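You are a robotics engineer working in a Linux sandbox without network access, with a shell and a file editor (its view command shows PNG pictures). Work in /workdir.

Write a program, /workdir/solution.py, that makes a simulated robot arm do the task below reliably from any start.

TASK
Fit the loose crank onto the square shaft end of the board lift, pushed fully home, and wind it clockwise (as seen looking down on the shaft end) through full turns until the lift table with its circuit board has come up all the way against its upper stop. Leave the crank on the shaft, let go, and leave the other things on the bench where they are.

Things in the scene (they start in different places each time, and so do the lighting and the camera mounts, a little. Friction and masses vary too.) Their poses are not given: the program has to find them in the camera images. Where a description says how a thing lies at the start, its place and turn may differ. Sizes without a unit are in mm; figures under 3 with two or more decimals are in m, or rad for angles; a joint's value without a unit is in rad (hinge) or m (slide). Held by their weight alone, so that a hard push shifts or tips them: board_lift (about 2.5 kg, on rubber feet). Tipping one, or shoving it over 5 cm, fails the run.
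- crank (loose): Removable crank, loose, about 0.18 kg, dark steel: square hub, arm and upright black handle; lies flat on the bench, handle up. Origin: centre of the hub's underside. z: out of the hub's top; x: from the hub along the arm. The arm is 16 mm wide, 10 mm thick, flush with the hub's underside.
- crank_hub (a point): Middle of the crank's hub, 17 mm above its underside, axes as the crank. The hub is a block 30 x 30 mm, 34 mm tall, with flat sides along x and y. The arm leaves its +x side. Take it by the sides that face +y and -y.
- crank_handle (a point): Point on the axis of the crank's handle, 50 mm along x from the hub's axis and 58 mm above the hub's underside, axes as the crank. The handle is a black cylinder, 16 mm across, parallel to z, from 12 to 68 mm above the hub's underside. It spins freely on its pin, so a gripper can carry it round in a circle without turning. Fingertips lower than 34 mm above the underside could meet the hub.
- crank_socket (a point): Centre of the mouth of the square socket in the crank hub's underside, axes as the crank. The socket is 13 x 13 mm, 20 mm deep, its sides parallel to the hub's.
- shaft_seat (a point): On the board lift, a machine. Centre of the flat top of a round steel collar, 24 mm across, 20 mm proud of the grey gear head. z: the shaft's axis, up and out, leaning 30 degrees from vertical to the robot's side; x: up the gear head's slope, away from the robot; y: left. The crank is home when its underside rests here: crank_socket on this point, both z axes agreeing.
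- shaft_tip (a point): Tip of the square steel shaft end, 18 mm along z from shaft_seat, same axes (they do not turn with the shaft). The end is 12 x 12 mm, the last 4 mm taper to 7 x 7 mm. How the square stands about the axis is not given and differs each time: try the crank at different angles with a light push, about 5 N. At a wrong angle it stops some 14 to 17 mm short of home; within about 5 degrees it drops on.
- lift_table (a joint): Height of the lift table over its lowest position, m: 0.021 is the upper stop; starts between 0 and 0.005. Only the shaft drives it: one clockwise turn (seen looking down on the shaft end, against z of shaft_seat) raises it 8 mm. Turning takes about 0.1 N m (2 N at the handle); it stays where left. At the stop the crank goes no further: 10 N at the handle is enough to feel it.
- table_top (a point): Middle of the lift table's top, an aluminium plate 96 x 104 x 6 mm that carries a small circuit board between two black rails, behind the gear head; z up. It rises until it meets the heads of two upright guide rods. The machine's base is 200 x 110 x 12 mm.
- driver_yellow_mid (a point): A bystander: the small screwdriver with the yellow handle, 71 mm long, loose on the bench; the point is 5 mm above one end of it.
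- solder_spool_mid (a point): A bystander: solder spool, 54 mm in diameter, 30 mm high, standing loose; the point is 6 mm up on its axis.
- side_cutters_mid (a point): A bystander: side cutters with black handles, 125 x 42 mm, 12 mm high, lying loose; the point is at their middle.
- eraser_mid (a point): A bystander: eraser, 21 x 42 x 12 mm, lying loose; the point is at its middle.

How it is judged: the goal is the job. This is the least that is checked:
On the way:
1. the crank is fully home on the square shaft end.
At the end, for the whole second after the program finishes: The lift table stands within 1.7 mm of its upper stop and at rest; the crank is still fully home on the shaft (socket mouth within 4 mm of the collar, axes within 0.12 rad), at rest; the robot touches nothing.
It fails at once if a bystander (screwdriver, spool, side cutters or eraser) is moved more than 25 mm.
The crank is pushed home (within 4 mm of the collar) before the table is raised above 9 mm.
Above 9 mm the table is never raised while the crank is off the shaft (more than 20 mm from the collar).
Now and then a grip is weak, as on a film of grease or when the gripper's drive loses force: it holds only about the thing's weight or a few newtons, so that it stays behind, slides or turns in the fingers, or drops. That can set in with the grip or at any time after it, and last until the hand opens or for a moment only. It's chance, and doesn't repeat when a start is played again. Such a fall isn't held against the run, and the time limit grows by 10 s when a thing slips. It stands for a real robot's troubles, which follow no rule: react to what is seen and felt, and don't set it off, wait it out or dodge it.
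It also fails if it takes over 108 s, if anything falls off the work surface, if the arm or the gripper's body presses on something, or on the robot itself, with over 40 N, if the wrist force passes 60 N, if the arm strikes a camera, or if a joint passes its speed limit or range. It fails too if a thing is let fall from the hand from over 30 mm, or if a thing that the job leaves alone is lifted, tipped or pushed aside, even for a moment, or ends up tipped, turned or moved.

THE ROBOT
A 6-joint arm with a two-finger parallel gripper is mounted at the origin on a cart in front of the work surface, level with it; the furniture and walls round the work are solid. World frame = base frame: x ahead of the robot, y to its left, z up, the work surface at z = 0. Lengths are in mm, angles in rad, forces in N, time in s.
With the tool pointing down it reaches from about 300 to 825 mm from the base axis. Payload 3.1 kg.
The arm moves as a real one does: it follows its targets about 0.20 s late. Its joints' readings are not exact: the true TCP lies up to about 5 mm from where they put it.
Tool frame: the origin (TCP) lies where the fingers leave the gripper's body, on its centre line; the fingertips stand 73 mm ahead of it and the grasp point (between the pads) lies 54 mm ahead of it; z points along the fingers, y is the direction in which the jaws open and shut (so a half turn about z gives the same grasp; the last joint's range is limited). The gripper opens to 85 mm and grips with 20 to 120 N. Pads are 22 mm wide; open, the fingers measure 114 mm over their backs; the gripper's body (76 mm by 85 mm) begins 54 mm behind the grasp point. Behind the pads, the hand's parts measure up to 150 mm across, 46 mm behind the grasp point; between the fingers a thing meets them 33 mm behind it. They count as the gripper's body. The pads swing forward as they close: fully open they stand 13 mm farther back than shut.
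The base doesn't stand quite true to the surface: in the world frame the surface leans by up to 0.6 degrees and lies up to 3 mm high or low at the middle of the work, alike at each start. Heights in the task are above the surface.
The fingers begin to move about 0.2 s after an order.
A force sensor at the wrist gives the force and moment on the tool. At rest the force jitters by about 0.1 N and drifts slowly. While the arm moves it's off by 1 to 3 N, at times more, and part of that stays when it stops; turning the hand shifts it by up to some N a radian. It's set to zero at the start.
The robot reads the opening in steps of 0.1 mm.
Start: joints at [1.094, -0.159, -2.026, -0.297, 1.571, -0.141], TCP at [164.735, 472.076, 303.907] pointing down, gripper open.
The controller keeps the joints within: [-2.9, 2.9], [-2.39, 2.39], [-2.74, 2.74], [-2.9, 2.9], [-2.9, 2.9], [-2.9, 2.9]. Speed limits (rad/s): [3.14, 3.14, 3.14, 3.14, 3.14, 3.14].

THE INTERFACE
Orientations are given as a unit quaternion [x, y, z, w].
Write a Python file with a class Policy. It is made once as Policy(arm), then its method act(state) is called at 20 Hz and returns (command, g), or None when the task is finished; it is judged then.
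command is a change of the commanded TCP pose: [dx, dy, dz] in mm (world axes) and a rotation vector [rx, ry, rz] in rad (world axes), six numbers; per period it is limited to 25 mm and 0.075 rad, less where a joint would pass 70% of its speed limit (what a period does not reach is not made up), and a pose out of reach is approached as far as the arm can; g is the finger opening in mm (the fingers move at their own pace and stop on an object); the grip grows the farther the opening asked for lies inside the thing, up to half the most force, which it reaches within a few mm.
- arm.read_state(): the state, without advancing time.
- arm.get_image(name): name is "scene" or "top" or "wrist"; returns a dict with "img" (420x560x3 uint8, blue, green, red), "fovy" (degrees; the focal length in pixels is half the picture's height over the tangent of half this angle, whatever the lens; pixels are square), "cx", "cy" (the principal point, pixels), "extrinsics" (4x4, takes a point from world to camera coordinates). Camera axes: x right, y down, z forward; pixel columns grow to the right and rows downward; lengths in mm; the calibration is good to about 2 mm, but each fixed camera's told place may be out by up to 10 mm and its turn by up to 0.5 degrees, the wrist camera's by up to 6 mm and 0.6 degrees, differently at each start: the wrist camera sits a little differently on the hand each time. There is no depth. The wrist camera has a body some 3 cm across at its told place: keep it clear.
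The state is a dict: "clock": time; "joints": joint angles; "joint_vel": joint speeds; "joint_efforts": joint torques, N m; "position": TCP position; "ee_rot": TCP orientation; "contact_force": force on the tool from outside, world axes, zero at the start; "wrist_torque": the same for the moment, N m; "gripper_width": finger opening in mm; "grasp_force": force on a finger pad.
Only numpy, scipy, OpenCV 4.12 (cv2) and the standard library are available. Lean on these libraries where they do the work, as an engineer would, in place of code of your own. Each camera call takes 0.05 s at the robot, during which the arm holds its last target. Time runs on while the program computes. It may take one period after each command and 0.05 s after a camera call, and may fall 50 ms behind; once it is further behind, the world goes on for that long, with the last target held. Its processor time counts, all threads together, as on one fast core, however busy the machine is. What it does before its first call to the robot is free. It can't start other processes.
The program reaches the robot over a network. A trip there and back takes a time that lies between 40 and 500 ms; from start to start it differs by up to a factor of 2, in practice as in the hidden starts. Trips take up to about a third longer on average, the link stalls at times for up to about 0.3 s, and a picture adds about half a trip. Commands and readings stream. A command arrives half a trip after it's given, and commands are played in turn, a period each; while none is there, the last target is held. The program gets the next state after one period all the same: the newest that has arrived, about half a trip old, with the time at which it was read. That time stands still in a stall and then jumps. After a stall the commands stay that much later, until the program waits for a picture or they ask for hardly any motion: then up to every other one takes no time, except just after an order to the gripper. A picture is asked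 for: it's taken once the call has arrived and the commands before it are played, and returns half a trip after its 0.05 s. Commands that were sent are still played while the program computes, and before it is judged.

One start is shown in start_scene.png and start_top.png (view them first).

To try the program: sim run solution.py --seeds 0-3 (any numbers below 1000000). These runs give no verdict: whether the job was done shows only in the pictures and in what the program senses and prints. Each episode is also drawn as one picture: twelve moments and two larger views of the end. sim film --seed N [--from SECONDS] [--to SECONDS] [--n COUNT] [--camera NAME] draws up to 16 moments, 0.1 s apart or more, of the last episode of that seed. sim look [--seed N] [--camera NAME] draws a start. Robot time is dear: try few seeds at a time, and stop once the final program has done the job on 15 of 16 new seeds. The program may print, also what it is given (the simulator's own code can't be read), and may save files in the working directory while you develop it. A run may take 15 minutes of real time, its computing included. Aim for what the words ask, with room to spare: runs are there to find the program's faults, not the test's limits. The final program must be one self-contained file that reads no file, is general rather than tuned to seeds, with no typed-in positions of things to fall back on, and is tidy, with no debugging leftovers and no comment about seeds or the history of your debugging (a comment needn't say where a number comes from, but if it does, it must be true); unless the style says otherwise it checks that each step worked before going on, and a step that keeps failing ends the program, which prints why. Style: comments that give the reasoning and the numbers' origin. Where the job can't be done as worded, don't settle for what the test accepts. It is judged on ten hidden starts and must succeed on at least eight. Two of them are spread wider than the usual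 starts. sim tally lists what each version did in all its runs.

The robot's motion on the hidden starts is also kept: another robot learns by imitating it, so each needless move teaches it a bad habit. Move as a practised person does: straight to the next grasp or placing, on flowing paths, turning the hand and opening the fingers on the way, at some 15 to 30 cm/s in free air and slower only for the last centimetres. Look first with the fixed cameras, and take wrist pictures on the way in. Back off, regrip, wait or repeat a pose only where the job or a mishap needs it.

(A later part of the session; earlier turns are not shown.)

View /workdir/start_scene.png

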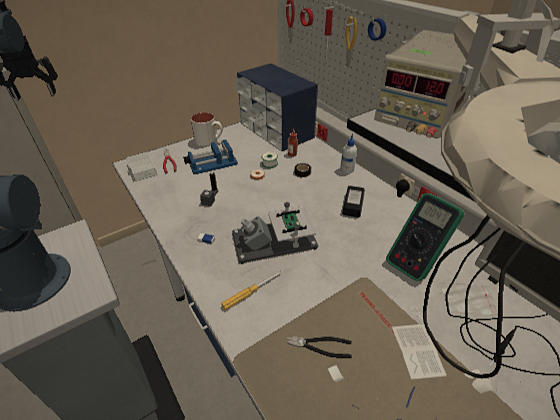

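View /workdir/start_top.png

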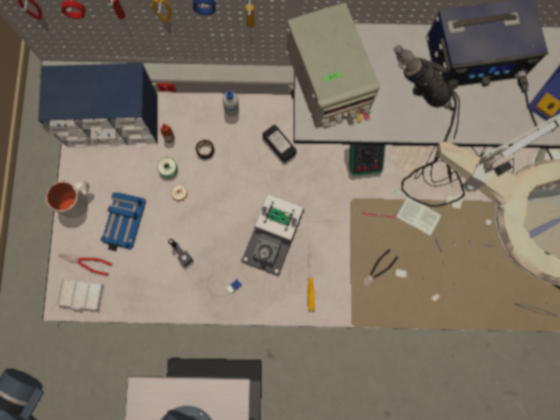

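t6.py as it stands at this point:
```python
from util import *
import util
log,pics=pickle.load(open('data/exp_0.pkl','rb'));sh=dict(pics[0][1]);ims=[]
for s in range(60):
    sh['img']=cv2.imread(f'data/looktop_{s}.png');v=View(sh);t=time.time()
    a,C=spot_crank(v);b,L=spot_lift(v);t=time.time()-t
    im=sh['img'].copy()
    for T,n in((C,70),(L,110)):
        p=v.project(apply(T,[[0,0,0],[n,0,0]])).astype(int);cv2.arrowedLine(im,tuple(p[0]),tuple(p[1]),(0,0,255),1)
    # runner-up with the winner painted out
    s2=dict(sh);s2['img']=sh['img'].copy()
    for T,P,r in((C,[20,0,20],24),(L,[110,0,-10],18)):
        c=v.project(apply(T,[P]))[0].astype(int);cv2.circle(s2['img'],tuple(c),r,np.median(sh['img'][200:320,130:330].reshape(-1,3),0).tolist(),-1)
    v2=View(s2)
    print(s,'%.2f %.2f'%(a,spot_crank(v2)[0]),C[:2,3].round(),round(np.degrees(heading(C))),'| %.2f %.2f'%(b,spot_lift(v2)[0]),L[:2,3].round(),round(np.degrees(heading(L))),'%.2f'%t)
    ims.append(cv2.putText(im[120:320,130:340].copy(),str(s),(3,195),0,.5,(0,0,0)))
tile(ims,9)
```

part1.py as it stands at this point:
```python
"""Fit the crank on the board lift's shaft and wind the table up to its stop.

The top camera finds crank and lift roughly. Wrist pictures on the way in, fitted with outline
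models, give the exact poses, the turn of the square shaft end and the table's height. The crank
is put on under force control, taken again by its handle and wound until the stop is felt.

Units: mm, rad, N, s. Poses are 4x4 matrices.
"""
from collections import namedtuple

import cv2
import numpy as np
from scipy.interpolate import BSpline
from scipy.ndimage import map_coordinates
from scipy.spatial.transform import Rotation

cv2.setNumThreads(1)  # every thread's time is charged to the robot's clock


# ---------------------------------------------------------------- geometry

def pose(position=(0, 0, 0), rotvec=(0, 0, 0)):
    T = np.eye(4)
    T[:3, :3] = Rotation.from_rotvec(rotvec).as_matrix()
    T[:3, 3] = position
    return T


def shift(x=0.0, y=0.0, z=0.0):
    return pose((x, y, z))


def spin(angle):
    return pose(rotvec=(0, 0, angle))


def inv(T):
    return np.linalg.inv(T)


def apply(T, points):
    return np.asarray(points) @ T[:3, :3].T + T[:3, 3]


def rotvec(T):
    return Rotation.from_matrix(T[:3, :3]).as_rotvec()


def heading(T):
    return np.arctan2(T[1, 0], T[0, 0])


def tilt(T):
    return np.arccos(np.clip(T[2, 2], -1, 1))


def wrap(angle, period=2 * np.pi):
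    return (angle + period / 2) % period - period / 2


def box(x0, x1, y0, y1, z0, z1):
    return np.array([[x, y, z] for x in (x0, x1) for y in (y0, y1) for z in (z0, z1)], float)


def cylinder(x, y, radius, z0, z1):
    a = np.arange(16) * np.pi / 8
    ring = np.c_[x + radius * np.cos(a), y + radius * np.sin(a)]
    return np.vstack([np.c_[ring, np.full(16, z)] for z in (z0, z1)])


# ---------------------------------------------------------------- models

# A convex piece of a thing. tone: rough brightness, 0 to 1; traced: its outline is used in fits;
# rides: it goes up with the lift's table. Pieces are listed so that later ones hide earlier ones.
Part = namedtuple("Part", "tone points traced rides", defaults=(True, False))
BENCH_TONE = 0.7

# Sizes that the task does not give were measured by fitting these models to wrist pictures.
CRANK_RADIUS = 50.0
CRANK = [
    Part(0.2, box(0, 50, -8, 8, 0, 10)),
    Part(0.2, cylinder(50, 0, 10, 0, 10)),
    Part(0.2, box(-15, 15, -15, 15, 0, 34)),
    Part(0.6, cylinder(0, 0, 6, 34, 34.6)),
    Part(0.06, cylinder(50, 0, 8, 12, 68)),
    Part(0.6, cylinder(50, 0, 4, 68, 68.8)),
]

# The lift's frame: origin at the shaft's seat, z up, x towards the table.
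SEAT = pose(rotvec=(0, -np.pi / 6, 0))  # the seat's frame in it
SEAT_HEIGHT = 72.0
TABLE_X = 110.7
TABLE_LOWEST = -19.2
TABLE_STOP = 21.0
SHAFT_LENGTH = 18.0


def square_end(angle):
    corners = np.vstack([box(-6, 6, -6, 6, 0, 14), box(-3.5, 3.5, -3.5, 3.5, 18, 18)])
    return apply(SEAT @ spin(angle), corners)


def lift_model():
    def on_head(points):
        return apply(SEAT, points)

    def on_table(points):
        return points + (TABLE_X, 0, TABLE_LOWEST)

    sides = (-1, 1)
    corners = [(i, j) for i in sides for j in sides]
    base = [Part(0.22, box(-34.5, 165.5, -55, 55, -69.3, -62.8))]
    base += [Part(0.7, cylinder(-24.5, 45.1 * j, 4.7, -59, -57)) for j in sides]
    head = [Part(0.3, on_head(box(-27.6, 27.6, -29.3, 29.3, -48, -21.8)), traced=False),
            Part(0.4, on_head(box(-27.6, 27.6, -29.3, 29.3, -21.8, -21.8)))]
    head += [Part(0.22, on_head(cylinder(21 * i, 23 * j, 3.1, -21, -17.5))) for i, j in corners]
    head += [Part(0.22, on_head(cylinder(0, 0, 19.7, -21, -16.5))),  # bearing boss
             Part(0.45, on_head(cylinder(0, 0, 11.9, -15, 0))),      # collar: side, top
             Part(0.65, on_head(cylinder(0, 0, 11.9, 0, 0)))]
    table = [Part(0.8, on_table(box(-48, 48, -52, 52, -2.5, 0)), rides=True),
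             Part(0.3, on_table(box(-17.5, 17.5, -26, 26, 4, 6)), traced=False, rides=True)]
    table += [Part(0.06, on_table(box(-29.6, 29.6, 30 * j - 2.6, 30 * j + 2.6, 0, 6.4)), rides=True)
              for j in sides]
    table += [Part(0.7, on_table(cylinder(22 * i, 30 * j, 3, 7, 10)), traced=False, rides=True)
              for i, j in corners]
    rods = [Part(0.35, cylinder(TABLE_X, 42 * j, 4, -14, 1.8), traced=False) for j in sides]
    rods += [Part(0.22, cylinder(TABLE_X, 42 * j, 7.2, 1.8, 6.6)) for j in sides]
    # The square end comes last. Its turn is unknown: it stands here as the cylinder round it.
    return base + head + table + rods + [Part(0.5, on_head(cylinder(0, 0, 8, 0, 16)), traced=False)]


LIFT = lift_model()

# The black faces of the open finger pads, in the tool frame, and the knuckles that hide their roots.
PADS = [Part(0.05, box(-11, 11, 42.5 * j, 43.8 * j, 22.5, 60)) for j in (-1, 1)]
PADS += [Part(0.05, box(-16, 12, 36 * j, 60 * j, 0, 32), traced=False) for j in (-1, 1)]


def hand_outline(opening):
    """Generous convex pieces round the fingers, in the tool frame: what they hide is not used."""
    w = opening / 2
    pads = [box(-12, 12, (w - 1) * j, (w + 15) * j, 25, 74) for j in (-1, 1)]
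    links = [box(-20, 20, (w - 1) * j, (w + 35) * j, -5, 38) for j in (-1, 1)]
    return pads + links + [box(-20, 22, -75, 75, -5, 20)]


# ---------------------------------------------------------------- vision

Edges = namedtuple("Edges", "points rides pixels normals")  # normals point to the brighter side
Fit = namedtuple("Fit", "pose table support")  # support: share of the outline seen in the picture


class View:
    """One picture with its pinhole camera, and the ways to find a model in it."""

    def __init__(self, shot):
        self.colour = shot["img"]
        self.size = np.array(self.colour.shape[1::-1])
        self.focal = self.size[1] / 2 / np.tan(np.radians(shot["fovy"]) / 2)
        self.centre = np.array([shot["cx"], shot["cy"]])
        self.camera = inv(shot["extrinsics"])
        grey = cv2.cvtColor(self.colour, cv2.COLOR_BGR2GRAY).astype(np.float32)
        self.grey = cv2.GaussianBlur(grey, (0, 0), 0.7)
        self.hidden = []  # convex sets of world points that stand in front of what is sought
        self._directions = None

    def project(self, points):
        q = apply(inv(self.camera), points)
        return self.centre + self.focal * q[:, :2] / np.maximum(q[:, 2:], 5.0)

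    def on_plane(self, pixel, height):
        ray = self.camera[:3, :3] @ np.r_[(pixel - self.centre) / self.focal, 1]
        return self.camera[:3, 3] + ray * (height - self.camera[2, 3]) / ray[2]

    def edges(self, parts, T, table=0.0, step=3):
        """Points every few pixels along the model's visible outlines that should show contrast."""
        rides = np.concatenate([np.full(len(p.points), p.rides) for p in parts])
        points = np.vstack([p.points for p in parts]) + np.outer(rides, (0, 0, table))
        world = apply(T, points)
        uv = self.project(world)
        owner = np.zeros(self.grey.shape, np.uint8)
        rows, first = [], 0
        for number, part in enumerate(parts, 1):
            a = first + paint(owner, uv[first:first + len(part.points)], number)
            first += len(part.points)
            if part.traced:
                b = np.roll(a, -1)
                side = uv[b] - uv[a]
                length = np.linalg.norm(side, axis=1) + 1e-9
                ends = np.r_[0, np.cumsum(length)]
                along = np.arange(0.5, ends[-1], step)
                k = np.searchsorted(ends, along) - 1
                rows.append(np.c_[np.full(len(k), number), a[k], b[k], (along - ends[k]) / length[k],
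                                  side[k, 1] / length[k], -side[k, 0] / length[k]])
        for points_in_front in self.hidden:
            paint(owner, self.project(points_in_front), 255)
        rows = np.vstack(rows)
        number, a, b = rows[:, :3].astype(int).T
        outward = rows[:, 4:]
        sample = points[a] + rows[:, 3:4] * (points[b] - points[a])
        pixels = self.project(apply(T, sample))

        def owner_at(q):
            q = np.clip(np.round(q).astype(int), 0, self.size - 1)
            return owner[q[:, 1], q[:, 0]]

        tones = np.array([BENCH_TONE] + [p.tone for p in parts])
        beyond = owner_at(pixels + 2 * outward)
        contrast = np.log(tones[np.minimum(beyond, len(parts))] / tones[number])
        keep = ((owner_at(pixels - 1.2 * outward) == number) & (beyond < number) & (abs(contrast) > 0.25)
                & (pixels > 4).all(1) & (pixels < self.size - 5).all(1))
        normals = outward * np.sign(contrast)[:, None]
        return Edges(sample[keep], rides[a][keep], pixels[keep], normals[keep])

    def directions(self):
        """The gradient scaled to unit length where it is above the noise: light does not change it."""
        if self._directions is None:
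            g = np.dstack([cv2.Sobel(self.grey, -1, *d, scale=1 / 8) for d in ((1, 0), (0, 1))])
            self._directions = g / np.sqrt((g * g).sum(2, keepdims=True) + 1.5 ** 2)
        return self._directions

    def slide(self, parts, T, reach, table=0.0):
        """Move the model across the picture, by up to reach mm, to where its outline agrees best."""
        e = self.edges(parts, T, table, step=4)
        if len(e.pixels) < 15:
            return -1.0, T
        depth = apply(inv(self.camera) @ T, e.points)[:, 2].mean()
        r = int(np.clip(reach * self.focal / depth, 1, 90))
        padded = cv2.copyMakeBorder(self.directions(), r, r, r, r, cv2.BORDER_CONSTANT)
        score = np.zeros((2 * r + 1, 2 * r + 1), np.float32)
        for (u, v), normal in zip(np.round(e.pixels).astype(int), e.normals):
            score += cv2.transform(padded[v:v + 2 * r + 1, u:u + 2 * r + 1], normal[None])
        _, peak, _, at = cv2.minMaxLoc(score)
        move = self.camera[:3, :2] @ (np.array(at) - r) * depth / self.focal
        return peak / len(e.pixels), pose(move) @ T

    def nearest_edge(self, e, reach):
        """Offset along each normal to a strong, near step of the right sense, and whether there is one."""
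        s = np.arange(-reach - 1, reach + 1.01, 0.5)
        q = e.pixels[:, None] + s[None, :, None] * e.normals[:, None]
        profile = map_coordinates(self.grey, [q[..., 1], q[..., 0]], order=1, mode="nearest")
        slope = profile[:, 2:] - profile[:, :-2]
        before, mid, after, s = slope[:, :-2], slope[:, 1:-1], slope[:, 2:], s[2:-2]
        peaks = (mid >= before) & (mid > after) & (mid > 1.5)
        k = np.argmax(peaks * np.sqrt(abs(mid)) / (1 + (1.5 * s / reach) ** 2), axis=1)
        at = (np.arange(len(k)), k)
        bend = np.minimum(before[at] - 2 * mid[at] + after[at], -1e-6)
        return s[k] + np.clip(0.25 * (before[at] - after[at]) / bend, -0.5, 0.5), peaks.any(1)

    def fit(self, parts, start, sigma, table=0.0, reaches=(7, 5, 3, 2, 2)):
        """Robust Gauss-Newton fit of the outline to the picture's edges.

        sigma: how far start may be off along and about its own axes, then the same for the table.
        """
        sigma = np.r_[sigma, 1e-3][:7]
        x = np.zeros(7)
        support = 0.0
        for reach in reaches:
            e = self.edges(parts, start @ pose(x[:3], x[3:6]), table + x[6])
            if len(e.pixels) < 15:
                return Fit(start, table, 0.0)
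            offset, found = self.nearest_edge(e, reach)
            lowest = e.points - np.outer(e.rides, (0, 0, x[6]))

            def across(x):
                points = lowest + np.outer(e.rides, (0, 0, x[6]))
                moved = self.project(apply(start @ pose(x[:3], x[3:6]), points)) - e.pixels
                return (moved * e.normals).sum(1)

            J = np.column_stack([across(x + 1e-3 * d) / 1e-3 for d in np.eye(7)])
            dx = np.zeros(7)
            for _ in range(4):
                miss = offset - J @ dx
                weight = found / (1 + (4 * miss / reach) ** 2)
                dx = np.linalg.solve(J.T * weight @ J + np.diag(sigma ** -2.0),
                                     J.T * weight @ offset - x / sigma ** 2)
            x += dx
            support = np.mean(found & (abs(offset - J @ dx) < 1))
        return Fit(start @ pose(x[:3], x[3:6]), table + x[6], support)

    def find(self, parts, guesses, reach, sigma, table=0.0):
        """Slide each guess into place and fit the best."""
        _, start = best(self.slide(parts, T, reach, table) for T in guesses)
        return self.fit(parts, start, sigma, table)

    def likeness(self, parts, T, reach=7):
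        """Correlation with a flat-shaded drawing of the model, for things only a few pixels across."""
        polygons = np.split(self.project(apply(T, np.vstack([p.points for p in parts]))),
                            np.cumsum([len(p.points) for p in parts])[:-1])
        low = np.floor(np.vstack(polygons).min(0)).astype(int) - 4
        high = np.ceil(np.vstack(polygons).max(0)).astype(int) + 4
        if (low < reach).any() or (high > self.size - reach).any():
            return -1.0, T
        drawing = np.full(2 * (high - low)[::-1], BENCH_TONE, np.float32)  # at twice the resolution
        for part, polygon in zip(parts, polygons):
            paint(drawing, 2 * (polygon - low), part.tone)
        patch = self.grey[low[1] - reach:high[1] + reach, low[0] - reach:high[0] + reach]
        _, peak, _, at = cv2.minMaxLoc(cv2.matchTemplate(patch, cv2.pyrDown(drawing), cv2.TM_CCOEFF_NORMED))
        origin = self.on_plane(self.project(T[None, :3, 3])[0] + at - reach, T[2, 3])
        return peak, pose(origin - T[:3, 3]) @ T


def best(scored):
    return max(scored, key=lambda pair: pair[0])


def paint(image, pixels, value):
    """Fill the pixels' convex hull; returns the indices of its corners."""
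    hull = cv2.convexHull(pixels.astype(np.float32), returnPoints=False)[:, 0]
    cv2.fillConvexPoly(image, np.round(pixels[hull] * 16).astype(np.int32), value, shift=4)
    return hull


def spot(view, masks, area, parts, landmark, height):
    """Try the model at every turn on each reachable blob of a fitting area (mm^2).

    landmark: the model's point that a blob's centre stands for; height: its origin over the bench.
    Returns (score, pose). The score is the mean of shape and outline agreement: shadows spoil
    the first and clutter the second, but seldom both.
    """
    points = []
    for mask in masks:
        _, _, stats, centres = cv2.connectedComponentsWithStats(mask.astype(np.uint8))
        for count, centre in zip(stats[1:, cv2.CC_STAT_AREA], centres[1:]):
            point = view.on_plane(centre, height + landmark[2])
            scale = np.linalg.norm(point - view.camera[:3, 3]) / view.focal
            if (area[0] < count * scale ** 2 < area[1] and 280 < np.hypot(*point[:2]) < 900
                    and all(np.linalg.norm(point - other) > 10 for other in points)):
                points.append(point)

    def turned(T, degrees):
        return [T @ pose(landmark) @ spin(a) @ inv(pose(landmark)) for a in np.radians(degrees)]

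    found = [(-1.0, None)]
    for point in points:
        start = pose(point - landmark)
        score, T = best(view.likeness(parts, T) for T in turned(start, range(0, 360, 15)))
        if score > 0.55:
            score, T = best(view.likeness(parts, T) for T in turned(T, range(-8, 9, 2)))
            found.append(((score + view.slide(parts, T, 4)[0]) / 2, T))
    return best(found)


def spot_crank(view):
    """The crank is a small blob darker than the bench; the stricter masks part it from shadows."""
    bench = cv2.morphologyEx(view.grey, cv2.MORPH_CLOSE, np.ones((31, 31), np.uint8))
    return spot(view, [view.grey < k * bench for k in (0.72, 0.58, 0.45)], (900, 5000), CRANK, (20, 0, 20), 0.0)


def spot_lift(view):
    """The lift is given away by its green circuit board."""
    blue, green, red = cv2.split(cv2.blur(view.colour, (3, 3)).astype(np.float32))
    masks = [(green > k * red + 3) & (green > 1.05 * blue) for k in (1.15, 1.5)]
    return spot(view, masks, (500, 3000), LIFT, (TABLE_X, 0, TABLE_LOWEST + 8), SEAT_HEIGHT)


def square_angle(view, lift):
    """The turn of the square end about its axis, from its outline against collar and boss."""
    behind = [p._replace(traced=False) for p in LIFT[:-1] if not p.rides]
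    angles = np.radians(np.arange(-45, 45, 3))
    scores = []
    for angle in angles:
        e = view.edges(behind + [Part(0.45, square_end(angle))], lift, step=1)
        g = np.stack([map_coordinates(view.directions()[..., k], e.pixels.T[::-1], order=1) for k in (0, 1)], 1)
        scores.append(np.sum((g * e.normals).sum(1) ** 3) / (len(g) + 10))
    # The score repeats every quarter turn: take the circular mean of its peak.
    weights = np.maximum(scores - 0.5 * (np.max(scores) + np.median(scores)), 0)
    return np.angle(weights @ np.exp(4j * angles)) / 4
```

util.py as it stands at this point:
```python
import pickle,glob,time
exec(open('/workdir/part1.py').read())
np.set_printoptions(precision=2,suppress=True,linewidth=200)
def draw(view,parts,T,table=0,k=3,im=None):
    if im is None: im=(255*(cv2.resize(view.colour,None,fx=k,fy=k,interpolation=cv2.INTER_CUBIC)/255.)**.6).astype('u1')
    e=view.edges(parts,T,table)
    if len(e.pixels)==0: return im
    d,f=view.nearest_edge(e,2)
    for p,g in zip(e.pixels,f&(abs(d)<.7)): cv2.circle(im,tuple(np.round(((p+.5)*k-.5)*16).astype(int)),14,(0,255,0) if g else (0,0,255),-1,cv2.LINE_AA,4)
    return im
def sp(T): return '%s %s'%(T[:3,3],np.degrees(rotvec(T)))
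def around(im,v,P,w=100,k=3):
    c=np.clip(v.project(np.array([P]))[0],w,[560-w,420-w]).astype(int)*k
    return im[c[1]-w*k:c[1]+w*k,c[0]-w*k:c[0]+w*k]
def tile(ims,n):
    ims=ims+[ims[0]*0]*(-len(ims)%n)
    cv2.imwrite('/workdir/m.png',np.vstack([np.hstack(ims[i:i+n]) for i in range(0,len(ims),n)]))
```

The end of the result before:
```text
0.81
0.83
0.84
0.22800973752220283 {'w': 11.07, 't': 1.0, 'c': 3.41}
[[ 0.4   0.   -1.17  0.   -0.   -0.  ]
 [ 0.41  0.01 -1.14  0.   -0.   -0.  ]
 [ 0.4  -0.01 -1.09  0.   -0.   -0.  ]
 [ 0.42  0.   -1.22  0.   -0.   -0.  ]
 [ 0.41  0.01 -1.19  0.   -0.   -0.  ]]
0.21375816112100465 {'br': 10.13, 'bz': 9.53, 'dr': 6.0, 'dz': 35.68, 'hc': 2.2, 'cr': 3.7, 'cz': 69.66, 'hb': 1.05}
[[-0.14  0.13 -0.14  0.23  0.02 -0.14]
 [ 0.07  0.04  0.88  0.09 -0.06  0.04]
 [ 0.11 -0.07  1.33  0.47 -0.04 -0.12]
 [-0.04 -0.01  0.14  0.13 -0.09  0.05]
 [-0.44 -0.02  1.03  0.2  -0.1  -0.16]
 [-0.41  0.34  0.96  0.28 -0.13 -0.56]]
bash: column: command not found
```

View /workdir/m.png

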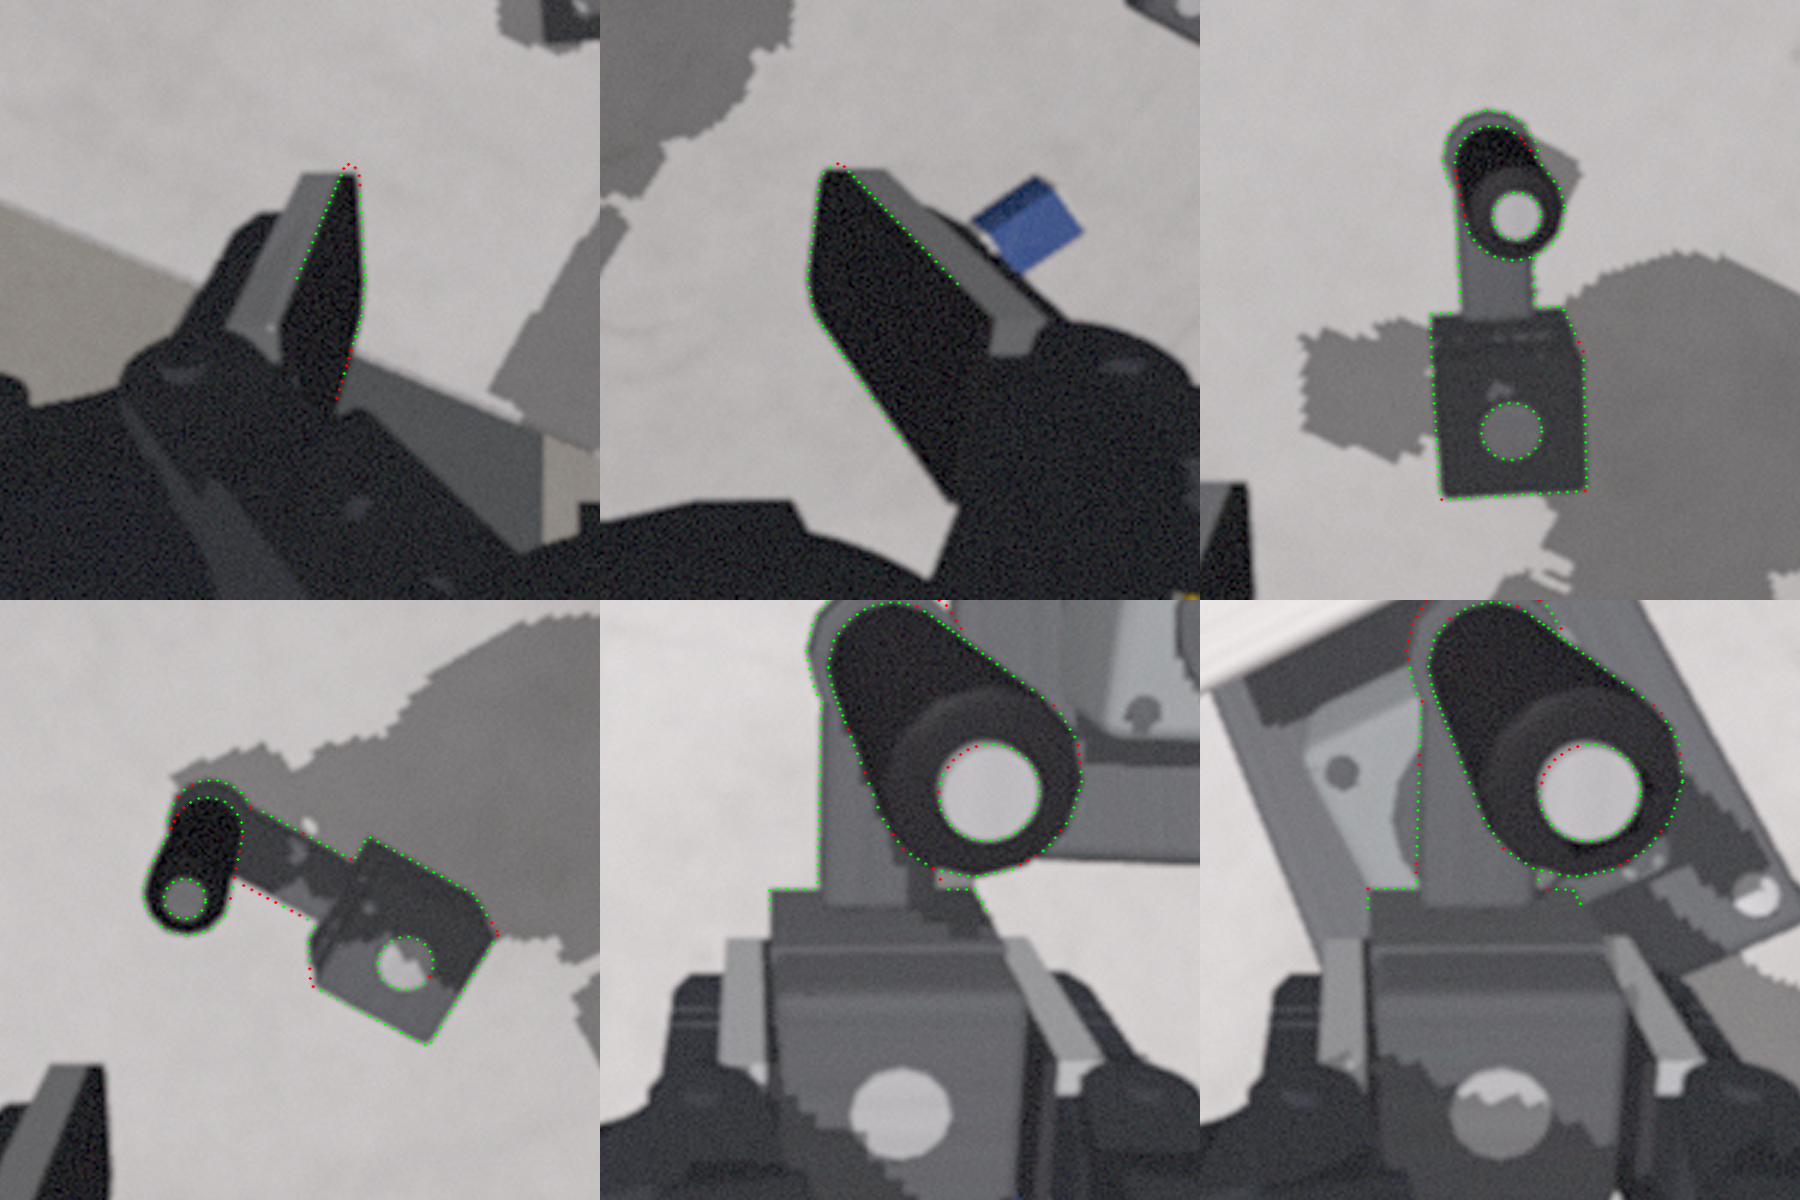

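```bash
cd /workdir; export OMP_NUM_THREADS=1 OPENBLAS_NUM_THREADS=1; python3 - <<'E'
s=open('part1.py').read()
a=s.index('CRANK = [');b=s.index("# The lift's frame")
s=s[:a]+'''CRANK = [
    Part(0.2, box(0, 50, -8, 8, 0, 10)),                                                       # arm
    Part(0.2, cylinder(50, 0, 10, 0, 10)),                                                     # its eye
    Part(0.2, np.vstack([box(-15, 15, -15, 15, 0, 33), box(-14, 14, -14, 14, 34, 34)])),       # hub
    Part(0.6, cylinder(0, 0, 6, 35, 35.6)),                                                    # its cap
    Part(0.06, np.vstack([cylinder(50, 0, 8, 12, 65.8), cylinder(50, 0, 5.8, 68, 68)])),       # handle
    Part(0.6, cylinder(50, 0, 3.7, 69.2, 69.7)),                                               # its cap
]

'''+s[b:]
a=s.index('PADS = [');b=s.index("# ---------------------------------------------------------------- vision")
s=s[:a]+'''PADS = [Part(0.05, np.vstack([box(-11, 11, 42.5 * j, 43.5 * j, 22.5, 56.6),
                              box(-7.6, 7.6, 42.5 * j, 43.5 * j, 60, 60)])) for j in (-1, 1)]
PADS += [Part(0.05, box(-16, 12, 40 * j, 60 * j, 0, 26), traced=False) for j in (-1, 1)]


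def hand_outline(opening):
    """Convex pieces round the fingers and the body, in the tool frame: what they hide is not used."""
    w = opening / 2
    pads = [box(-12, 12, (w - 0.5) * j, (w + 15) * j, 25, 74) for j in (-1, 1)]
    links = [box(-18, 18, (w - 0.5) * j, (w + 35) * j, -15, 35) for j in (-1, 1)]
    return pads + links + [box(-20, 20, -75, 75, -20, -12)]


'''+s[b:]
open('part1.py','w').write(s)
E
python3 t6.py | awk '{printf "%s:%s/%s(%s) ", $1,$2,$3,$(NF)}'
cat > part2.py <<'E'


# ---------------------------------------------------------------- the robot

PERIOD = 0.05
GRASP = shift(z=54)  # the grasp point in the tool frame
DOWN = pose(rotvec=(np.pi, 0, 0))  # a tool pointing down, its x along the thing's x
# The controller's first target, as the task gives it. The first reading lies 5 mm lower: the arm sags.
START = pose((164.735, 472.076, 303.907)) @ spin(1.094 + 0.141) @ DOWN
# The wrist camera's told place in the tool frame, read off its extrinsics with the arm at rest.
CAMERA_MOUNT = pose((69.53, -15.165, -70.38), (-0.21443, -0.2148, 1.5607))

# Tool poses in the crank's frame. The tool's x runs along the arm, so the camera sees the handle.
HUB_GRIP = shift(z=24) @ DOWN @ inv(GRASP)  # fingertips about 6 mm above the underside
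HANDLE_GRIP = shift(CRANK_RADIUS, 0, 58) @ DOWN @ inv(GRASP)  # fingertips 5 mm above the hub
HUB_WIDTH, HANDLE_WIDTH = 30.0, 16.0

# Crank poses in the seat's frame. From beside the shaft the camera sees it past the handle.
BESIDE_SHAFT = shift(-40, 65, 50)
OVER_SHAFT = shift(z=SHAFT_LENGTH + 10)

TURN_PER_MM = 2 * np.pi / 8  # of the crank, for the table's rise
TRIES = 4

# How far a first guess may be off: along x, y, z and about x, y, z of the thing; then the table.
ON_BENCH = (10, 10, 6, 0.01, 0.01, 0.2)
LIFT_DOUBT = (10, 10, 6, 0.015, 0.015, 0.1, 2)
IN_HAND = (3, 1, 3, 0.01, 0.1, 0.01)  # the pads fix all but sliding and pitching between them
ON_SHAFT = (0.7, 0.7, 4, 0.01, 0.01, 0.2)


class Mishap(Exception):
    """A step went wrong in a way that another try may mend."""


class Failure(Exception):
    """The job cannot go on."""


class Policy:
    """The job is written as generators that yield the tool's next target, one per period."""

    def __init__(self, arm):
        self.arm = arm
        self.state = None
        self.target = START
        self.opening = 85.0
        self.holding = None  # width of what should be between the fingers
        self.camera_error = np.zeros(3)  # in the tool frame
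        self.crank = None  # its pose where last seen, on the bench or on the shaft
        self.held = None  # its pose in the tool frame
        self.lift = None
        self.table = 2.5  # the middle of its starting range, until it is measured
        self.steps = self.job()

    def act(self, state):
        self.state = state
        try:
            if self.holding and state["gripper_width"] < self.holding - 4:
                self.holding = None
                target = self.steps.throw(Mishap("the crank slipped out of the fingers"))
            else:
                target = next(self.steps)
        except StopIteration:
            return None
        except (Failure, Mishap) as reason:
            print("Giving up:", reason)
            return None
        command = np.r_[target[:3, 3] - self.target[:3, 3], rotvec(target @ inv(self.target))]
        self.target = target
        return command, self.opening

    @property
    def hand(self):
        return pose(self.state["position"], Rotation.from_quat(self.state["ee_rot"]).as_rotvec())

    @property
    def force(self):
        return np.array(self.state["contact_force"])

    @property
    def seat(self):
        return self.lift @ SEAT

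    def job(self):
        self.survey()
        yield from self.fit_crank()
        yield from self.raise_table()

    # ------------------------------------------------------------ moving

    def move(self, goal, via=(), speed=300.0):
        """One smooth move; the grasp point follows a curve drawn towards the via points."""
        start, end = self.target @ GRASP, goal @ GRASP
        corners = np.array([start[:3, 3], *via, end[:3, 3]])
        curve = BSpline(np.repeat([0, 1], len(corners)), corners, len(corners) - 1)(np.linspace(0, 1, 100))
        along = np.r_[0, np.cumsum(np.linalg.norm(np.diff(curve, axis=0), axis=1) + 1e-9)]
        turn = rotvec(inv(start) @ end)
        # The easing peaks at 1.5 times the mean speed; limits: 1.1 rad/s, 900 mm/s^2.
        duration = max(1.5 * along[-1] / speed, 1.5 * np.linalg.norm(turn) / 1.1, np.sqrt(6 * along[-1] / 900))
        for t in np.linspace(0, 1, int(duration / PERIOD) + 2)[1:]:
            eased = t * t * (3 - 2 * t)
            T = start @ pose(rotvec=turn * eased)
            T[:3, 3] = [np.interp(eased * along[-1], along, c) for c in curve.T]
            yield T @ inv(GRASP)

    def hold_until(self, done, timeout):
        for _ in range(int(timeout / PERIOD)):
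            if done():
                return True
            yield self.target
        return False

    def grip(self, width):
        self.opening = width - 8  # far enough inside for the full grip
        yield from self.hold_until(
            lambda: self.state["grasp_force"] > 30 or self.state["gripper_width"] < width - 5, 1.5)
        if abs(self.state["gripper_width"] - width) > 4:
            raise Mishap(f"the fingers closed to {self.state['gripper_width']:.0f} mm, not {width:.0f} mm")
        self.holding = width

    def release(self, opening):
        self.holding = None
        self.opening = opening
        clear = min(self.state["gripper_width"] + 4, opening - 1)
        if not (yield from self.hold_until(lambda: self.state["gripper_width"] > clear, 2.0)):
            raise Failure("the fingers do not open")

    # ------------------------------------------------------------ seeing

    def survey(self):
        view = View(self.arm.get_image("top"))
        crank_score, self.crank = spot_crank(view)
        lift_score, self.lift = spot_lift(view)
        if min(crank_score, lift_score) < 0.55:
            raise Failure("the top camera does not show both the crank and the lift")

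    def look(self):
        """A wrist picture, and the tool's pose when it was taken; the arm need not be at rest."""
        view = View(self.arm.get_image("wrist"))
        hand = view.camera @ inv(CAMERA_MOUNT)
        view.camera = hand @ pose(self.camera_error) @ CAMERA_MOUNT
        view.hidden = [apply(hand, p) for p in hand_outline(self.holding or self.opening)]
        return view, hand

    def calibrate_camera(self, view, hand):
        """Where the open pads appear tells how the camera really sits on the hand."""
        hidden, view.hidden = view.hidden, []
        pads = view.find(PADS, [hand @ shift(z=z) for z in (-5, -2.5, 0, 2.5, 5)], 9, (5, 5, 5, 1e-3, 1e-3, 1e-3))
        view.hidden = hidden
        if pads.support > 0.6:
            self.camera_error = self.camera_error - (inv(hand) @ pads.pose)[:3, 3]
            view.camera = hand @ pose(self.camera_error) @ CAMERA_MOUNT

    def see_crank_on_bench(self, view):
        """Near where it is expected, or else anywhere in view and turned any way."""
        fit = view.find(CRANK, [self.crank @ spin(a) for a in (-0.15, 0, 0.15)], 35, ON_BENCH)
        if fit.support < 0.65:
            guesses = [self.crank @ spin(a) for a in np.radians(np.arange(0, 360, 12))]
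            fit = view.find(CRANK, guesses, 60, ON_BENCH)
        return fit.pose if fit.support >= 0.65 else None

    def see_crank_in_hand(self, view, hand):
        """Measure how the crank sits in the fingers, allowing for it to have slid or pitched."""
        fit = view.find(CRANK, [hand @ self.held], 4, IN_HAND)
        if fit.support < 0.65:
            guesses = [hand @ GRASP @ shift(z=z) @ pose(rotvec=(0, -pitch, 0)) @ inv(GRASP) @ inv(HUB_GRIP)
                       for z in (-12, -6, 0, 6, 12, 18) for pitch in np.radians(np.arange(-16, 81, 8))]
            starts = sorted((view.slide(CRANK, T, 6) for T in guesses), key=lambda pair: -pair[0])[:4]
            fit = max([fit] + [view.fit(CRANK, T, IN_HAND) for _, T in starts], key=lambda f: f.support)
        if fit.support < 0.4:
            raise Mishap("the crank cannot be made out in the fingers")
        self.held = inv(hand) @ fit.pose
        view.hidden += [apply(fit.pose, part.points) for part in CRANK]

    def see_lift(self, view, reach):
        guesses = [self.lift @ spin(a) for a in (-0.06, 0, 0.06)]
        fit = view.find(LIFT, guesses, reach, LIFT_DOUBT, self.table)
        if fit.support < 0.55:
            raise Mishap("the lift cannot be made out in the wrist picture")
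        self.lift, self.table = fit.pose, fit.table

    def see_crank_on_shaft(self, view):
        """Measure lift, table and crank with the hand off them. Returns the gap to the collar."""
        fingers = view.hidden
        view.hidden = fingers + [apply(self.crank, part.points) for part in CRANK]
        self.see_lift(view, 20)
        view.hidden = fingers
        guesses = [self.seat @ spin(a) for a in np.radians(np.arange(0, 360, 6))]
        fit = view.find(CRANK, guesses, 2.5, ON_SHAFT)
        on_seat = inv(self.seat) @ fit.pose
        if fit.support < 0.4 or np.hypot(*on_seat[:2, 3]) > 4:
            raise Failure("the crank is no longer seen on the shaft")
        self.crank = self.seat @ shift(z=max(on_seat[2, 3], 0)) @ spin(heading(on_seat))
        return on_seat[2, 3]

    # ------------------------------------------------------------ putting the crank on

    def fit_crank(self):
        for attempt in range(TRIES):
            try:
                yield from self.pick_up(first=attempt == 0)
                angle = yield from self.carry_to_shaft()
                yield from self.push_home(angle)
                return
            except Mishap as reason:
                print("Fitting the crank:", reason)
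                yield from self.clear_hand()
        raise Failure("the crank could not be put on the shaft")

    def pick_up(self, first):
        self.opening = 85.0
        yield from self.move(shift(z=80) @ self.crank @ HUB_GRIP)  # fingertips above the handle's top
        view, hand = self.look()
        if first:
            self.calibrate_camera(view, hand)
        crank = self.see_crank_on_bench(view)
        if crank is None:
            crank = yield from self.search_bench()
        elif first:  # the top camera's error is much the same at the lift as at the crank
            self.lift = pose(crank[:3, 3] - self.crank[:3, 3]) @ self.lift
        self.crank = crank
        self.opening = HUB_WIDTH + 22
        yield from self.move(crank @ HUB_GRIP, [apply(crank, (0, 0, 75)), apply(crank, (0, 0, 55))], 200)
        yield from self.grip(HUB_WIDTH)
        self.held = inv(HUB_GRIP)

    def search_bench(self):
        """The crank is not below the hand: leave the top camera a free view and look again."""
        yield from self.move(shift(z=100) @ self.target)
        yield from self.move(START)
        score, crank = spot_crank(View(self.arm.get_image("top")))
        if score > 0.55:
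            self.crank = crank
            yield from self.move(shift(z=80) @ crank @ HUB_GRIP)
            crank = self.see_crank_on_bench(self.look()[0])
            if crank is not None:
                return crank
        raise Failure("the crank is not seen standing upright on the bench")

    def carry_to_shaft(self):
        """Returns the turn about the shaft at which the socket matches the square end."""
        yield from self.move(self.seat @ BESIDE_SHAFT @ HUB_GRIP, [apply(self.crank, (0, 0, 130))])
        view, hand = self.look()
        self.check_hold(view, hand)
        self.see_lift(view, 30)
        angle = square_angle(view, self.lift)
        yield from self.move(self.seat @ OVER_SHAFT @ spin(angle) @ inv(self.held), [apply(self.seat, (-5, 8, 75))])
        # Crank and lift in one picture, this near the goal: the arm's and the camera's errors cancel.
        view, hand = self.look()
        self.check_hold(view, hand)
        self.see_lift(view, 6)
        return angle

    def check_hold(self, view, hand):
        """A small slip is allowed for in the hand's pose; after a large one it is safer to regrip."""
        self.see_crank_in_hand(view, hand)
        slip = HUB_GRIP @ self.held
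        if tilt(slip) > 0.25 or abs(slip[2, 3]) > 9:
            raise Mishap("the crank has shifted in the fingers")

    def push_home(self, angle):
        for _ in range(TRIES):
            yield from self.feel_down(angle)
            view, hand = self.look()
            self.see_crank_in_hand(view, hand)
            self.crank_on_seat = on_seat = inv(self.seat) @ hand @ self.held
            angle = heading(on_seat)
            if on_seat[2, 3] < 2 and tilt(on_seat) < 0.1:
                self.crank = self.seat @ spin(angle)
                return
            if tilt(HUB_GRIP @ self.held) > 0.25 or (HUB_GRIP @ self.held)[2, 3] > 12:
                break
        raise Mishap("the crank does not go home")

    def feel_down(self, angle):
        """Slide the crank down the shaft until the collar is felt, twisting it if the taper stops it.

        The arm pushes with about 13 N per mm that it is held back, and a touch is known only some
        0.45 s after the command. So wherever a touch may come, the target is kept on a short lead
        ahead of the measured depth; that bounds the force whatever the delay.
        """
        def crank_now():
            return inv(self.seat) @ self.hand @ self.held

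        depth = (inv(self.seat) @ self.target @ self.held)[2, 3]
        side = np.zeros(2)
        zero = self.force
        twists = [angle + a for a in np.radians((14, -14, 48, -48))]
        blocked = False
        for _ in range(int(30 / PERIOD)):
            gap = crank_now()[2, 3]
            if gap > SHAFT_LENGTH + 2:  # still in free air
                zero += 0.3 * (self.force - zero)
            force = (self.force - zero) @ self.seat[:3, :3]
            if gap < 3 and force[2] > 4 or gap < -2.5:
                yield self.seat @ shift(*side, gap - 0.3) @ spin(angle) @ inv(self.held)
                return
            if force[2] > (1.5 if blocked else 4):
                blocked = True
                depth += PERIOD * np.clip(0.25 * (force[2] - 6), -1, 3)
                depth = np.clip(depth, gap - 1.5, gap + 0.2)
                if gap > 11:
                    if abs(twists[0] - angle) < 0.01:
                        twists.pop(0)
                        if not twists:
                            break
                    angle += np.clip(twists[0] - angle, -0.2 * PERIOD, 0.2 * PERIOD)
            else:
                blocked = False
                if gap > 12.5:    # the taper may stop it
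                    floor = min(SHAFT_LENGTH, gap - 1.7)
                else:             # the square is in; next comes the collar
                    floor = max(gap - 7, min(0.8, gap - 1.1))
                depth = max(depth - 30 * PERIOD, min(depth, floor))
            # Give way to side forces: they come from the taper, which knows better than the camera.
            side = np.clip(side + PERIOD * 0.3 * deadband(force[:2], 2), -4, 4)
            yield self.seat @ shift(*side, depth) @ spin(angle) @ inv(self.held)
        raise Mishap("the socket does not take the square end")

    def clear_hand(self):
        """After a mishap: put the crank back where it was taken, or note where it has fallen."""
        try:
            if self.holding:
                yield from self.put_back()
        except Mishap as reason:
            print("Putting the crank back:", reason)
        yield from self.release(85.0)
        grasp = (self.hand @ GRASP)[:3, 3]
        self.crank = pose(np.r_[grasp[:2] - self.crank[:2, 3], 0]) @ self.crank
        if grasp[2] < 90:  # straight up, clear of the handle
            yield from self.move(self.target @ shift(z=-60))

    def put_back(self):
        on_seat = inv(self.seat) @ self.target @ self.held
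        if np.hypot(*on_seat[:2, 3]) < 30 and on_seat[2, 3] < 40:
            yield from self.move(pose(self.seat[:3, 2] * (45 - on_seat[2, 3])) @ self.target, speed=100)
        # The hand leans to set the crank down as level as it can, its lowest point just off the bench.
        pitch = np.clip(rotvec(HUB_GRIP @ self.held)[1], -0.6, 0.6)
        goal = pose(rotvec=(0, -pitch, 0)) @ HUB_GRIP
        points = np.vstack([apply(self.held, part.points) for part in CRANK] + hand_outline(HUB_WIDTH)[:2])
        goal = self.crank @ shift(-(goal @ self.held)[0, 3], 0, 1.5 - apply(goal, points)[:, 2].min()) @ goal
        yield from self.move(goal, [apply(self.crank, (0, 0, 160))])
        yield from self.hold_until(lambda: np.linalg.norm((self.hand - goal)[:3, 3]) < 4, 1.0)

    # ------------------------------------------------------------ winding

    def raise_table(self):
        # The handle spins on its pin, so the hand keeps the orientation it has for all the turns.
        facing = self.target[:3, :3]
        yield from self.release(45.0)
        via = [apply(self.crank, (0, 0, 62))]  # up first: the handle must pass below the palm
        for _ in range(TRIES + 1):
            felt = False
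            try:
                goal = self.crank @ HANDLE_GRIP
                goal[:3, :3] = facing
                yield from self.move(goal, via, 200)
                felt = yield from self.wind()
            except Mishap as reason:
                print("Winding:", reason)
            yield from self.release(45.0)
            yield from self.move(self.target @ shift(z=-50), speed=200)
            gap = self.see_crank_on_shaft(self.look()[0])
            if felt and self.table > TABLE_STOP - 1.2 and gap < 2.5:
                print(f"Done: stop felt, table seen at {self.table:.1f} mm, crank {gap:.1f} mm off the collar")
                return
            print(f"Taking the handle again: table at {self.table:.1f} mm, crank {gap:.1f} mm off the collar")
            via = [apply(self.crank, (CRANK_RADIUS, 0, 100))]
        raise Failure("the table could not be wound to its stop")

    def wind(self):
        """Grip the handle and carry it round clockwise. Returns whether the stop was felt.

        The table's height tells where the stop will come, so only the last bit needs to be slow.
        """
        axes = (self.seat @ spin(heading(inv(self.seat) @ self.crank)))[:3, :3]
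        centre = self.target[:3, 3] - CRANK_RADIUS * axes[:, 0]
        facing = self.target.copy()
        first_table = self.table
        expected = (TABLE_STOP - self.table) * TURN_PER_MM
        yield from self.grip(HANDLE_WIDTH)
        zero = self.force

        def at(turned, give):
            facing[:3, 3] = centre + axes @ (CRANK_RADIUS * np.r_[np.cos(turned), -np.sin(turned), 0] + give)
            return facing.copy()

        turned = reached = rate = 0.0
        give = np.zeros(3)
        stopped = 0
        first_crank = self.crank
        while reached < expected + 0.9:
            x, y, z = (self.hand[:3, 3] - centre) @ axes
            reached += wrap(np.arctan2(-y, x) - reached)
            self.table = min(first_table + reached / TURN_PER_MM, TABLE_STOP)
            self.crank = first_crank @ spin(-reached)
            force = (self.force - zero) @ axes
            outward = np.r_[np.cos(reached), -np.sin(reached), 0]
            resistance = force @ (np.sin(reached), np.cos(reached), 0)
            self.dbg = (turned, reached, expected, resistance, force @ outward, force[2], give.copy())
            near = reached > expected - 0.6
            stopped = stopped + 1 if resistance > (8 if near else 16) else 0
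            if stopped >= 2:
                yield at(reached, give)  # take the load off at once
                return True
            if np.linalg.norm(force) > 40:
                raise Mishap("the handle binds")
            give += PERIOD * 0.15 * (deadband(force @ outward, 2) * outward + (0, 0, deadband(force[2] - 1, 2)))
            left = max(expected - 0.35 - turned, 0)
            rate = min(rate + 2.0 * PERIOD, 1.6, np.sqrt(0.18 ** 2 + 2 * 2.0 * left))
            if not left and turned - reached > 0.2:
                rate = 0.02
            turned += rate * PERIOD
            yield at(turned, give)
        return False


def deadband(value, width):
    return np.sign(value) * np.maximum(abs(value) - width, 0)
E
cat > wrap.py <<'E'


import pickle as _pk, time as _t, os as _os
np.set_printoptions(precision=2,suppress=True,linewidth=200)
_P=Policy
_fits=[]
_find=View.find
def _f(s,parts,g,reach,sigma,table=0.0):
    f=_find(s,parts,g,reach,sigma,table);_fits.append((s.idx,'crank' if parts is CRANK else 'lift' if parts is LIFT else 'pads' if parts is PADS else 'other',f.pose,f.table,f.support,s.camera.copy(),list(s.hidden)));return f
View.find=_f
class Policy(_P):
    def __init__(s,arm):
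        s.log=[];s.pics=[];s.notes=[];s.dbg=None
        class A:
            def get_image(_,n):
                im=arm.get_image(n);s.pics.append((n,im,s.state['clock']));View.idx=len(s.pics)-1;return im
        super().__init__(A())
    def act(s,st):
        try: r=super().act(st)
        except Exception:
            import traceback;print(traceback.format_exc());r=None
        g=s.steps;names=[]
        while g is not None and hasattr(g,'gi_code'): names.append(g.gi_code.co_name);g=g.gi_yieldfrom
        s.log.append(('/'.join(names[2:]),st,s.target,s.opening,s.dbg,s.lift,s.held));s.dbg=None
        if r is None:
            n='/workdir/data/r_%d.pkl'%(_t.time_ns()//1000%10**10);print('FILE',n)
            _pk.dump(dict(log=s.log,pics=s.pics,fits=_fits,err=s.camera_error),open(n,'wb'));_fits.clear()
        return r
E
cat > mk.sh <<'E'
cd /workdir; cat part1.py part2.py > solution.py; cat solution.py wrap.py $1 > dev.py
E
cat > rep.py <<'E'
exec(open('/workdir/solution.py').read());exec(open('/workdir/util.py').read().replace("exec(open('/workdir/part1.py').read())",""))
import sys
def load(n): return pickle.load(open(n if '/' in n else glob.glob('/workdir/data/r_*%s.pkl'%n)[0],'rb'))
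def summary(d):
    log=d['log'];last=None;o=[]
    for l in log:
        if l[0]!=last:o.append('%s@%.1f'%(l[0].split('/')[-1],l[1]['clock']));last=l[0]
    print(' '.join(o));print('cam',d['err'],'q range',np.min([l[1]['joints'] for l in log],0),np.max([l[1]['joints'] for l in log],0))
    for i,n,T,tb,su,cam,_ in d['fits']:
        h=inv(d['pics'][i][1]['extrinsics'])@inv(CAMERA_MOUNT)
        print('  pic',i,n,'%.2f'%su,sp(T),'table %.2f'%tb if n=='lift' else 'rel '+sp(HUB_GRIP@inv(h)@T) if n=='crank' else '')
    w=[l[4] for l in log if l[4]]
    if w:
        a=np.array([x[:6] for x in w]);k=a[:,1]<a[-1,1]-.2
        if k.any():print('wind: reached-expected %.2f  tang %.1f..%.1f rad %.1f..%.1f ax %.1f..%.1f give %s'%(a[-1,1]-a[-1,2],a[k,3].min(),a[k,3].max(),a[k,4].min(),a[k,4].max(),a[k,5].min(),a[k,5].max(),w[-1][6]))
def trace(d,tag,n=1):
    for i,(t,st,T,g,dbg,L,held) in enumerate(d['log']):
        if tag in t and i%n==0:
            S=L@SEAT;H=pose(st['position'],Rotation.from_quat(st['ee_rot']).as_rotvec())
            if dbg: print('%.2f'%st['clock'],np.array(dbg[:6]),dbg[6],'z %.2f'%((inv(S)@H)[2,3]-112),'w %.1f %.0f'%(st['gripper_width'],st['grasp_force']))
            else:
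                held=inv(HUB_GRIP) if held is None else held
                print('%.2f'%st['clock'],t.split('/')[-1],(inv(S)@T@held)[:3,3],(inv(S)@H@held)[:3,3],'%.1f %.1f'%(np.degrees(heading(inv(S)@T@held)),np.degrees(heading(inv(S)@H@held))),'F',st['contact_force']@S[:3,:3],'w %.1f %.0f'%(st['gripper_width'],st['grasp_force']))
def pictures(d):
    ims=[]
    for i,(n,sh,t) in enumerate(d['pics']):
        if n!='wrist':continue
        v=View(sh);im=(255*(cv2.resize(v.colour,None,fx=1,fy=1)/255.)**.6).astype('u1')
        for j,n,T,tb,su,cam,hid in d['fits']:
            if j==i and n!='other': v.camera=cam;v.hidden=hid;draw(v,dict(crank=CRANK,lift=LIFT,pads=PADS)[n],T,tb,1,im)
        ims.append(cv2.putText(im,'%d t=%.1f'%(i,t),(5,20),0,.6,(0,0,255),2))
    return ims
if __name__=='__main__':
    d=load(sys.argv[1])
    if len(sys.argv)==2:summary(d)
    elif sys.argv[2]=='pics':tile(pictures(d),3)
    else: trace(d,sys.argv[2],int(sys.argv[3]))
E
cat > go.sh <<'E'
cd /workdir; export OMP_NUM_THREADS=1 OPENBLAS_NUM_THREADS=1; sh mk.sh $2; sim run dev.py --seeds $1 | tee -a runs.txt | while read l; do case "$l" in FILE*) echo $l; python3 rep.py ${l#FILE };; *) echo "$l";; esac; done
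E
sh go.sh 1-2
```

```text
0:0.92/0.64(0.28) 1:0.92/0.63(0.25) 2:0.87/0.66(0.31) 3:0.94/0.63(0.29) 4:0.94/0.63(0.26) 5:0.94/0.65(0.24) 6:0.93/0.62(0.21) 7:0.90/0.62(0.27) 8:0.92/0.65(0.25) 9:0.89/0.63(0.30) 10:0.88/0.63(0.27) 11:0.86/0.72(0.39) 12:0.90/0.59(0.26) 13:0.91/0.62(0.22) 14:0.95/0.62(0.34) 15:0.94/0.60(0.21) 16:0.90/0.62(0.26) 17:0.92/0.63(0.22) 18:0.94/0.62(0.28) 19:0.91/0.65(0.27) 20:0.88/0.67(0.28) 21:0.90/0.58(0.26) 22:0.91/0.65(0.28) 23:0.88/0.63(0.36) 24:0.91/0.64(0.24) 25:0.84/0.62(0.26) 26:0.94/0.62(0.26) 27:0.93/0.64(0.22) 28:0.94/0.62(0.28) 29:0.94/0.63(0.31) 30:0.89/0.65(0.28) 31:0.87/0.65(0.30) 32:0.95/0.63(0.21) 33:0.92/0.64(0.27) 34:0.94/0.64(0.21) 35:0.92/0.60(0.21) 36:0.94/0.62(0.24) 37:0.93/0.65(0.29) 38:0.88/0.62(0.22) 39:0.89/0.64(0.23) 40:0.93/0.60(0.23) 41:0.91/0.62(0.32) 42:0.90/0.60(0.22) 43:0.92/0.62(0.26) 44:0.87/0.64(0.35) 45:0.88/0.68(0.37) 46:0.94/0.62(0.25) 47:0.93/0.66(0.28) 48:0.87/0.66(0.30) 49:0.93/0.63(0.26) 50:0.90/0.69(0.30) 51:0.89/0.62(0.23) 52:0.86/0.64(0.33) 53:0.92/0.64(0.29) 54:0.89/0.60(0.22) 55:0.92/0.64(0.28) 56:0.91/0.62(0.34) 57:0.91/0.62(0.27) 58:0.92/0.61(0.21) 59:0.93/0.62(0.27) seed 1: ran (37.09 s, 0.48 s of it while the program computed)
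peaks (forces smoothed over 0.04 s; joint_speed as a share of its limit): {'wrist_N': 12.46, 'joint_speed': 0.27}
printed:
Taking the handle again: table at 21.9 mm, crank 2.9 mm off the collar
Done: stop felt, table seen at 21.9 mm, crank 2.5 mm off the collar
FILE /workdir/data/r_4483757891.pkl
move@0.0 hold_until@4.4 move@5.0 feel_down@7.2 hold_until@11.6 move@12.3 hold_until@13.0 wind@13.6 hold_until@30.0 move@30.4 hold_until@32.0 wind@32.6 hold_until@34.3 move@34.7 @35.3
cam [0.74 4.36 2.1 ] q range [-0.73 -0.41 -2.53 -1.57  1.57 -1.29] [ 1.09  0.5  -2.03 -0.29  2.02 -0.13]
  pic 1 pads 0.94 [454.96  31.2  162.4 ] [-179.63  -10.65    0.09] 
  pic 1 crank 0.93 [466.01   9.66  -1.89] [0.66 0.51 2.9 ] rel [  7.83 -18.48 -84.16] [ 0.64  0.42 -3.88]
  pic 2 crank 0.93 [ 490.36 -111.26   91.25] [  4.2  -26.6   14.62] rel [-1.46 -0.17 -0.5 ] [ 0.15  0.09 -0.14]
  pic 2 lift 0.81 [ 573.99 -171.59   70.45] [ 0.67  0.3  18.  ] table 2.60
  pic 3 crank 0.91 [ 551.44 -166.52  100.22] [  1.36 -30.41  32.84] rel [-1.39 -0.04 -0.64] [ 0.33  0.01 -0.02]
  pic 3 lift 0.88 [ 574.27 -171.66   70.69] [ 0.85  0.28 18.03] table 2.32
  pic 4 crank 0.86 [ 574.77 -172.17   70.93] [  0.75 -30.38  35.1 ] rel [-1.4   0.05 -0.47] [ 0.37  0.07 -0.08]
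  pic 5 lift 0.87 [ 574.29 -170.94   70.61] [ 0.67  0.36 17.81] table 21.88
  pic 5 crank 0.67 [ 572.3  -171.88   72.68] [  36.93   -6.35 -116.26] rel [ 42.15  10.87 -69.27] [   1.84    0.11 -156.4 ]
  pic 6 lift 0.84 [ 574.32 -170.93   70.72] [ 0.67  0.44 17.81] table 21.89
  pic 6 crank 0.62 [ 572.05 -172.78   72.01] [  36.02   -7.4  -115.5 ] rel [ 41.33  11.11 -71.37] [   0.74   -0.35 -155.16]
wind: reached-expected 0.89  tang -0.4..0.7 rad -1.4..0.0 ax -1.5..0.4 give [-0.09  0.01 -0.  ]
seed 2: ran (29.53 s, 0.42 s of it while the program computed)
peaks (forces smoothed over 0.04 s; joint_speed as a share of its limit): {'wrist_N': 22.49, 'joint_speed': 0.38}
printed:
Done: stop felt, table seen at 21.5 mm, crank 0.4 mm off the collar
FILE /workdir/data/r_4476541986.pkl
move@0.0 hold_until@4.2 move@4.7 feel_down@7.2 hold_until@10.9 move@11.6 hold_until@12.2 wind@12.8 hold_until@26.8 move@27.2 @27.8
cam [ 3.15 -0.3   1.06] q range [-0.69 -0.39 -2.57 -1.97  1.55 -1.06] [ 1.09  0.56 -2.03 -0.29  1.77  0.23]
  pic 1 pads 0.97 [456.63  45.17 161.46] [-179.02   18.63    0.1 ] 
  pic 1 crank 0.97 [454.97  38.87  -2.92] [ -0.04   0.46 -17.12] rel [ -3.3   -6.88 -85.33] [-0.12  0.39 -5.25]
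  pic 2 crank 0.93 [ 482.23 -107.89   90.31] [ -4.14 -27.09 -16.99] rel [-1.5  -0.39 -0.1 ] [-0.15  0.03 -0.13]
  pic 2 lift 0.91 [ 524.02 -208.73   70.16] [  0.32  -0.04 -16.95] table 2.84
  pic 3 crank 0.89 [ 507.39 -193.18  100.15] [-13.34 -27.29  19.05] rel [-1.39 -0.17  0.29] [-0.08  0.06 -0.13]
  pic 3 lift 0.93 [ 525.49 -207.58   70.13] [  0.32  -0.25 -16.79] table 3.32
  pic 4 crank 0.90 [ 525.84 -207.8    70.72] [-14.4  -26.83  23.52] rel [-1.44 -0.12  0.34] [ 0.03  0.13 -0.04]
  pic 5 lift 0.94 [ 527.01 -210.61   70.37] [  0.46  -0.27 -16.22] table 21.50
  pic 5 crank 0.86 [ 526.89 -210.99   70.85] [  37.28  -18.79 -153.1 ] rel [  6.24  43.95 -69.2 ] [  0.12  -0.28 177.83]
wind: reached-expected 0.41  tang -0.3..3.7 rad -10.6..15.1 ax -7.2..20.6 give [-0.47  0.17 -1.72]
seed 1 drawn, picture: /workdir/pics/film_6_1.png
seed 2 drawn, picture: /workdir/pics/film_6_2.png
2 run
```

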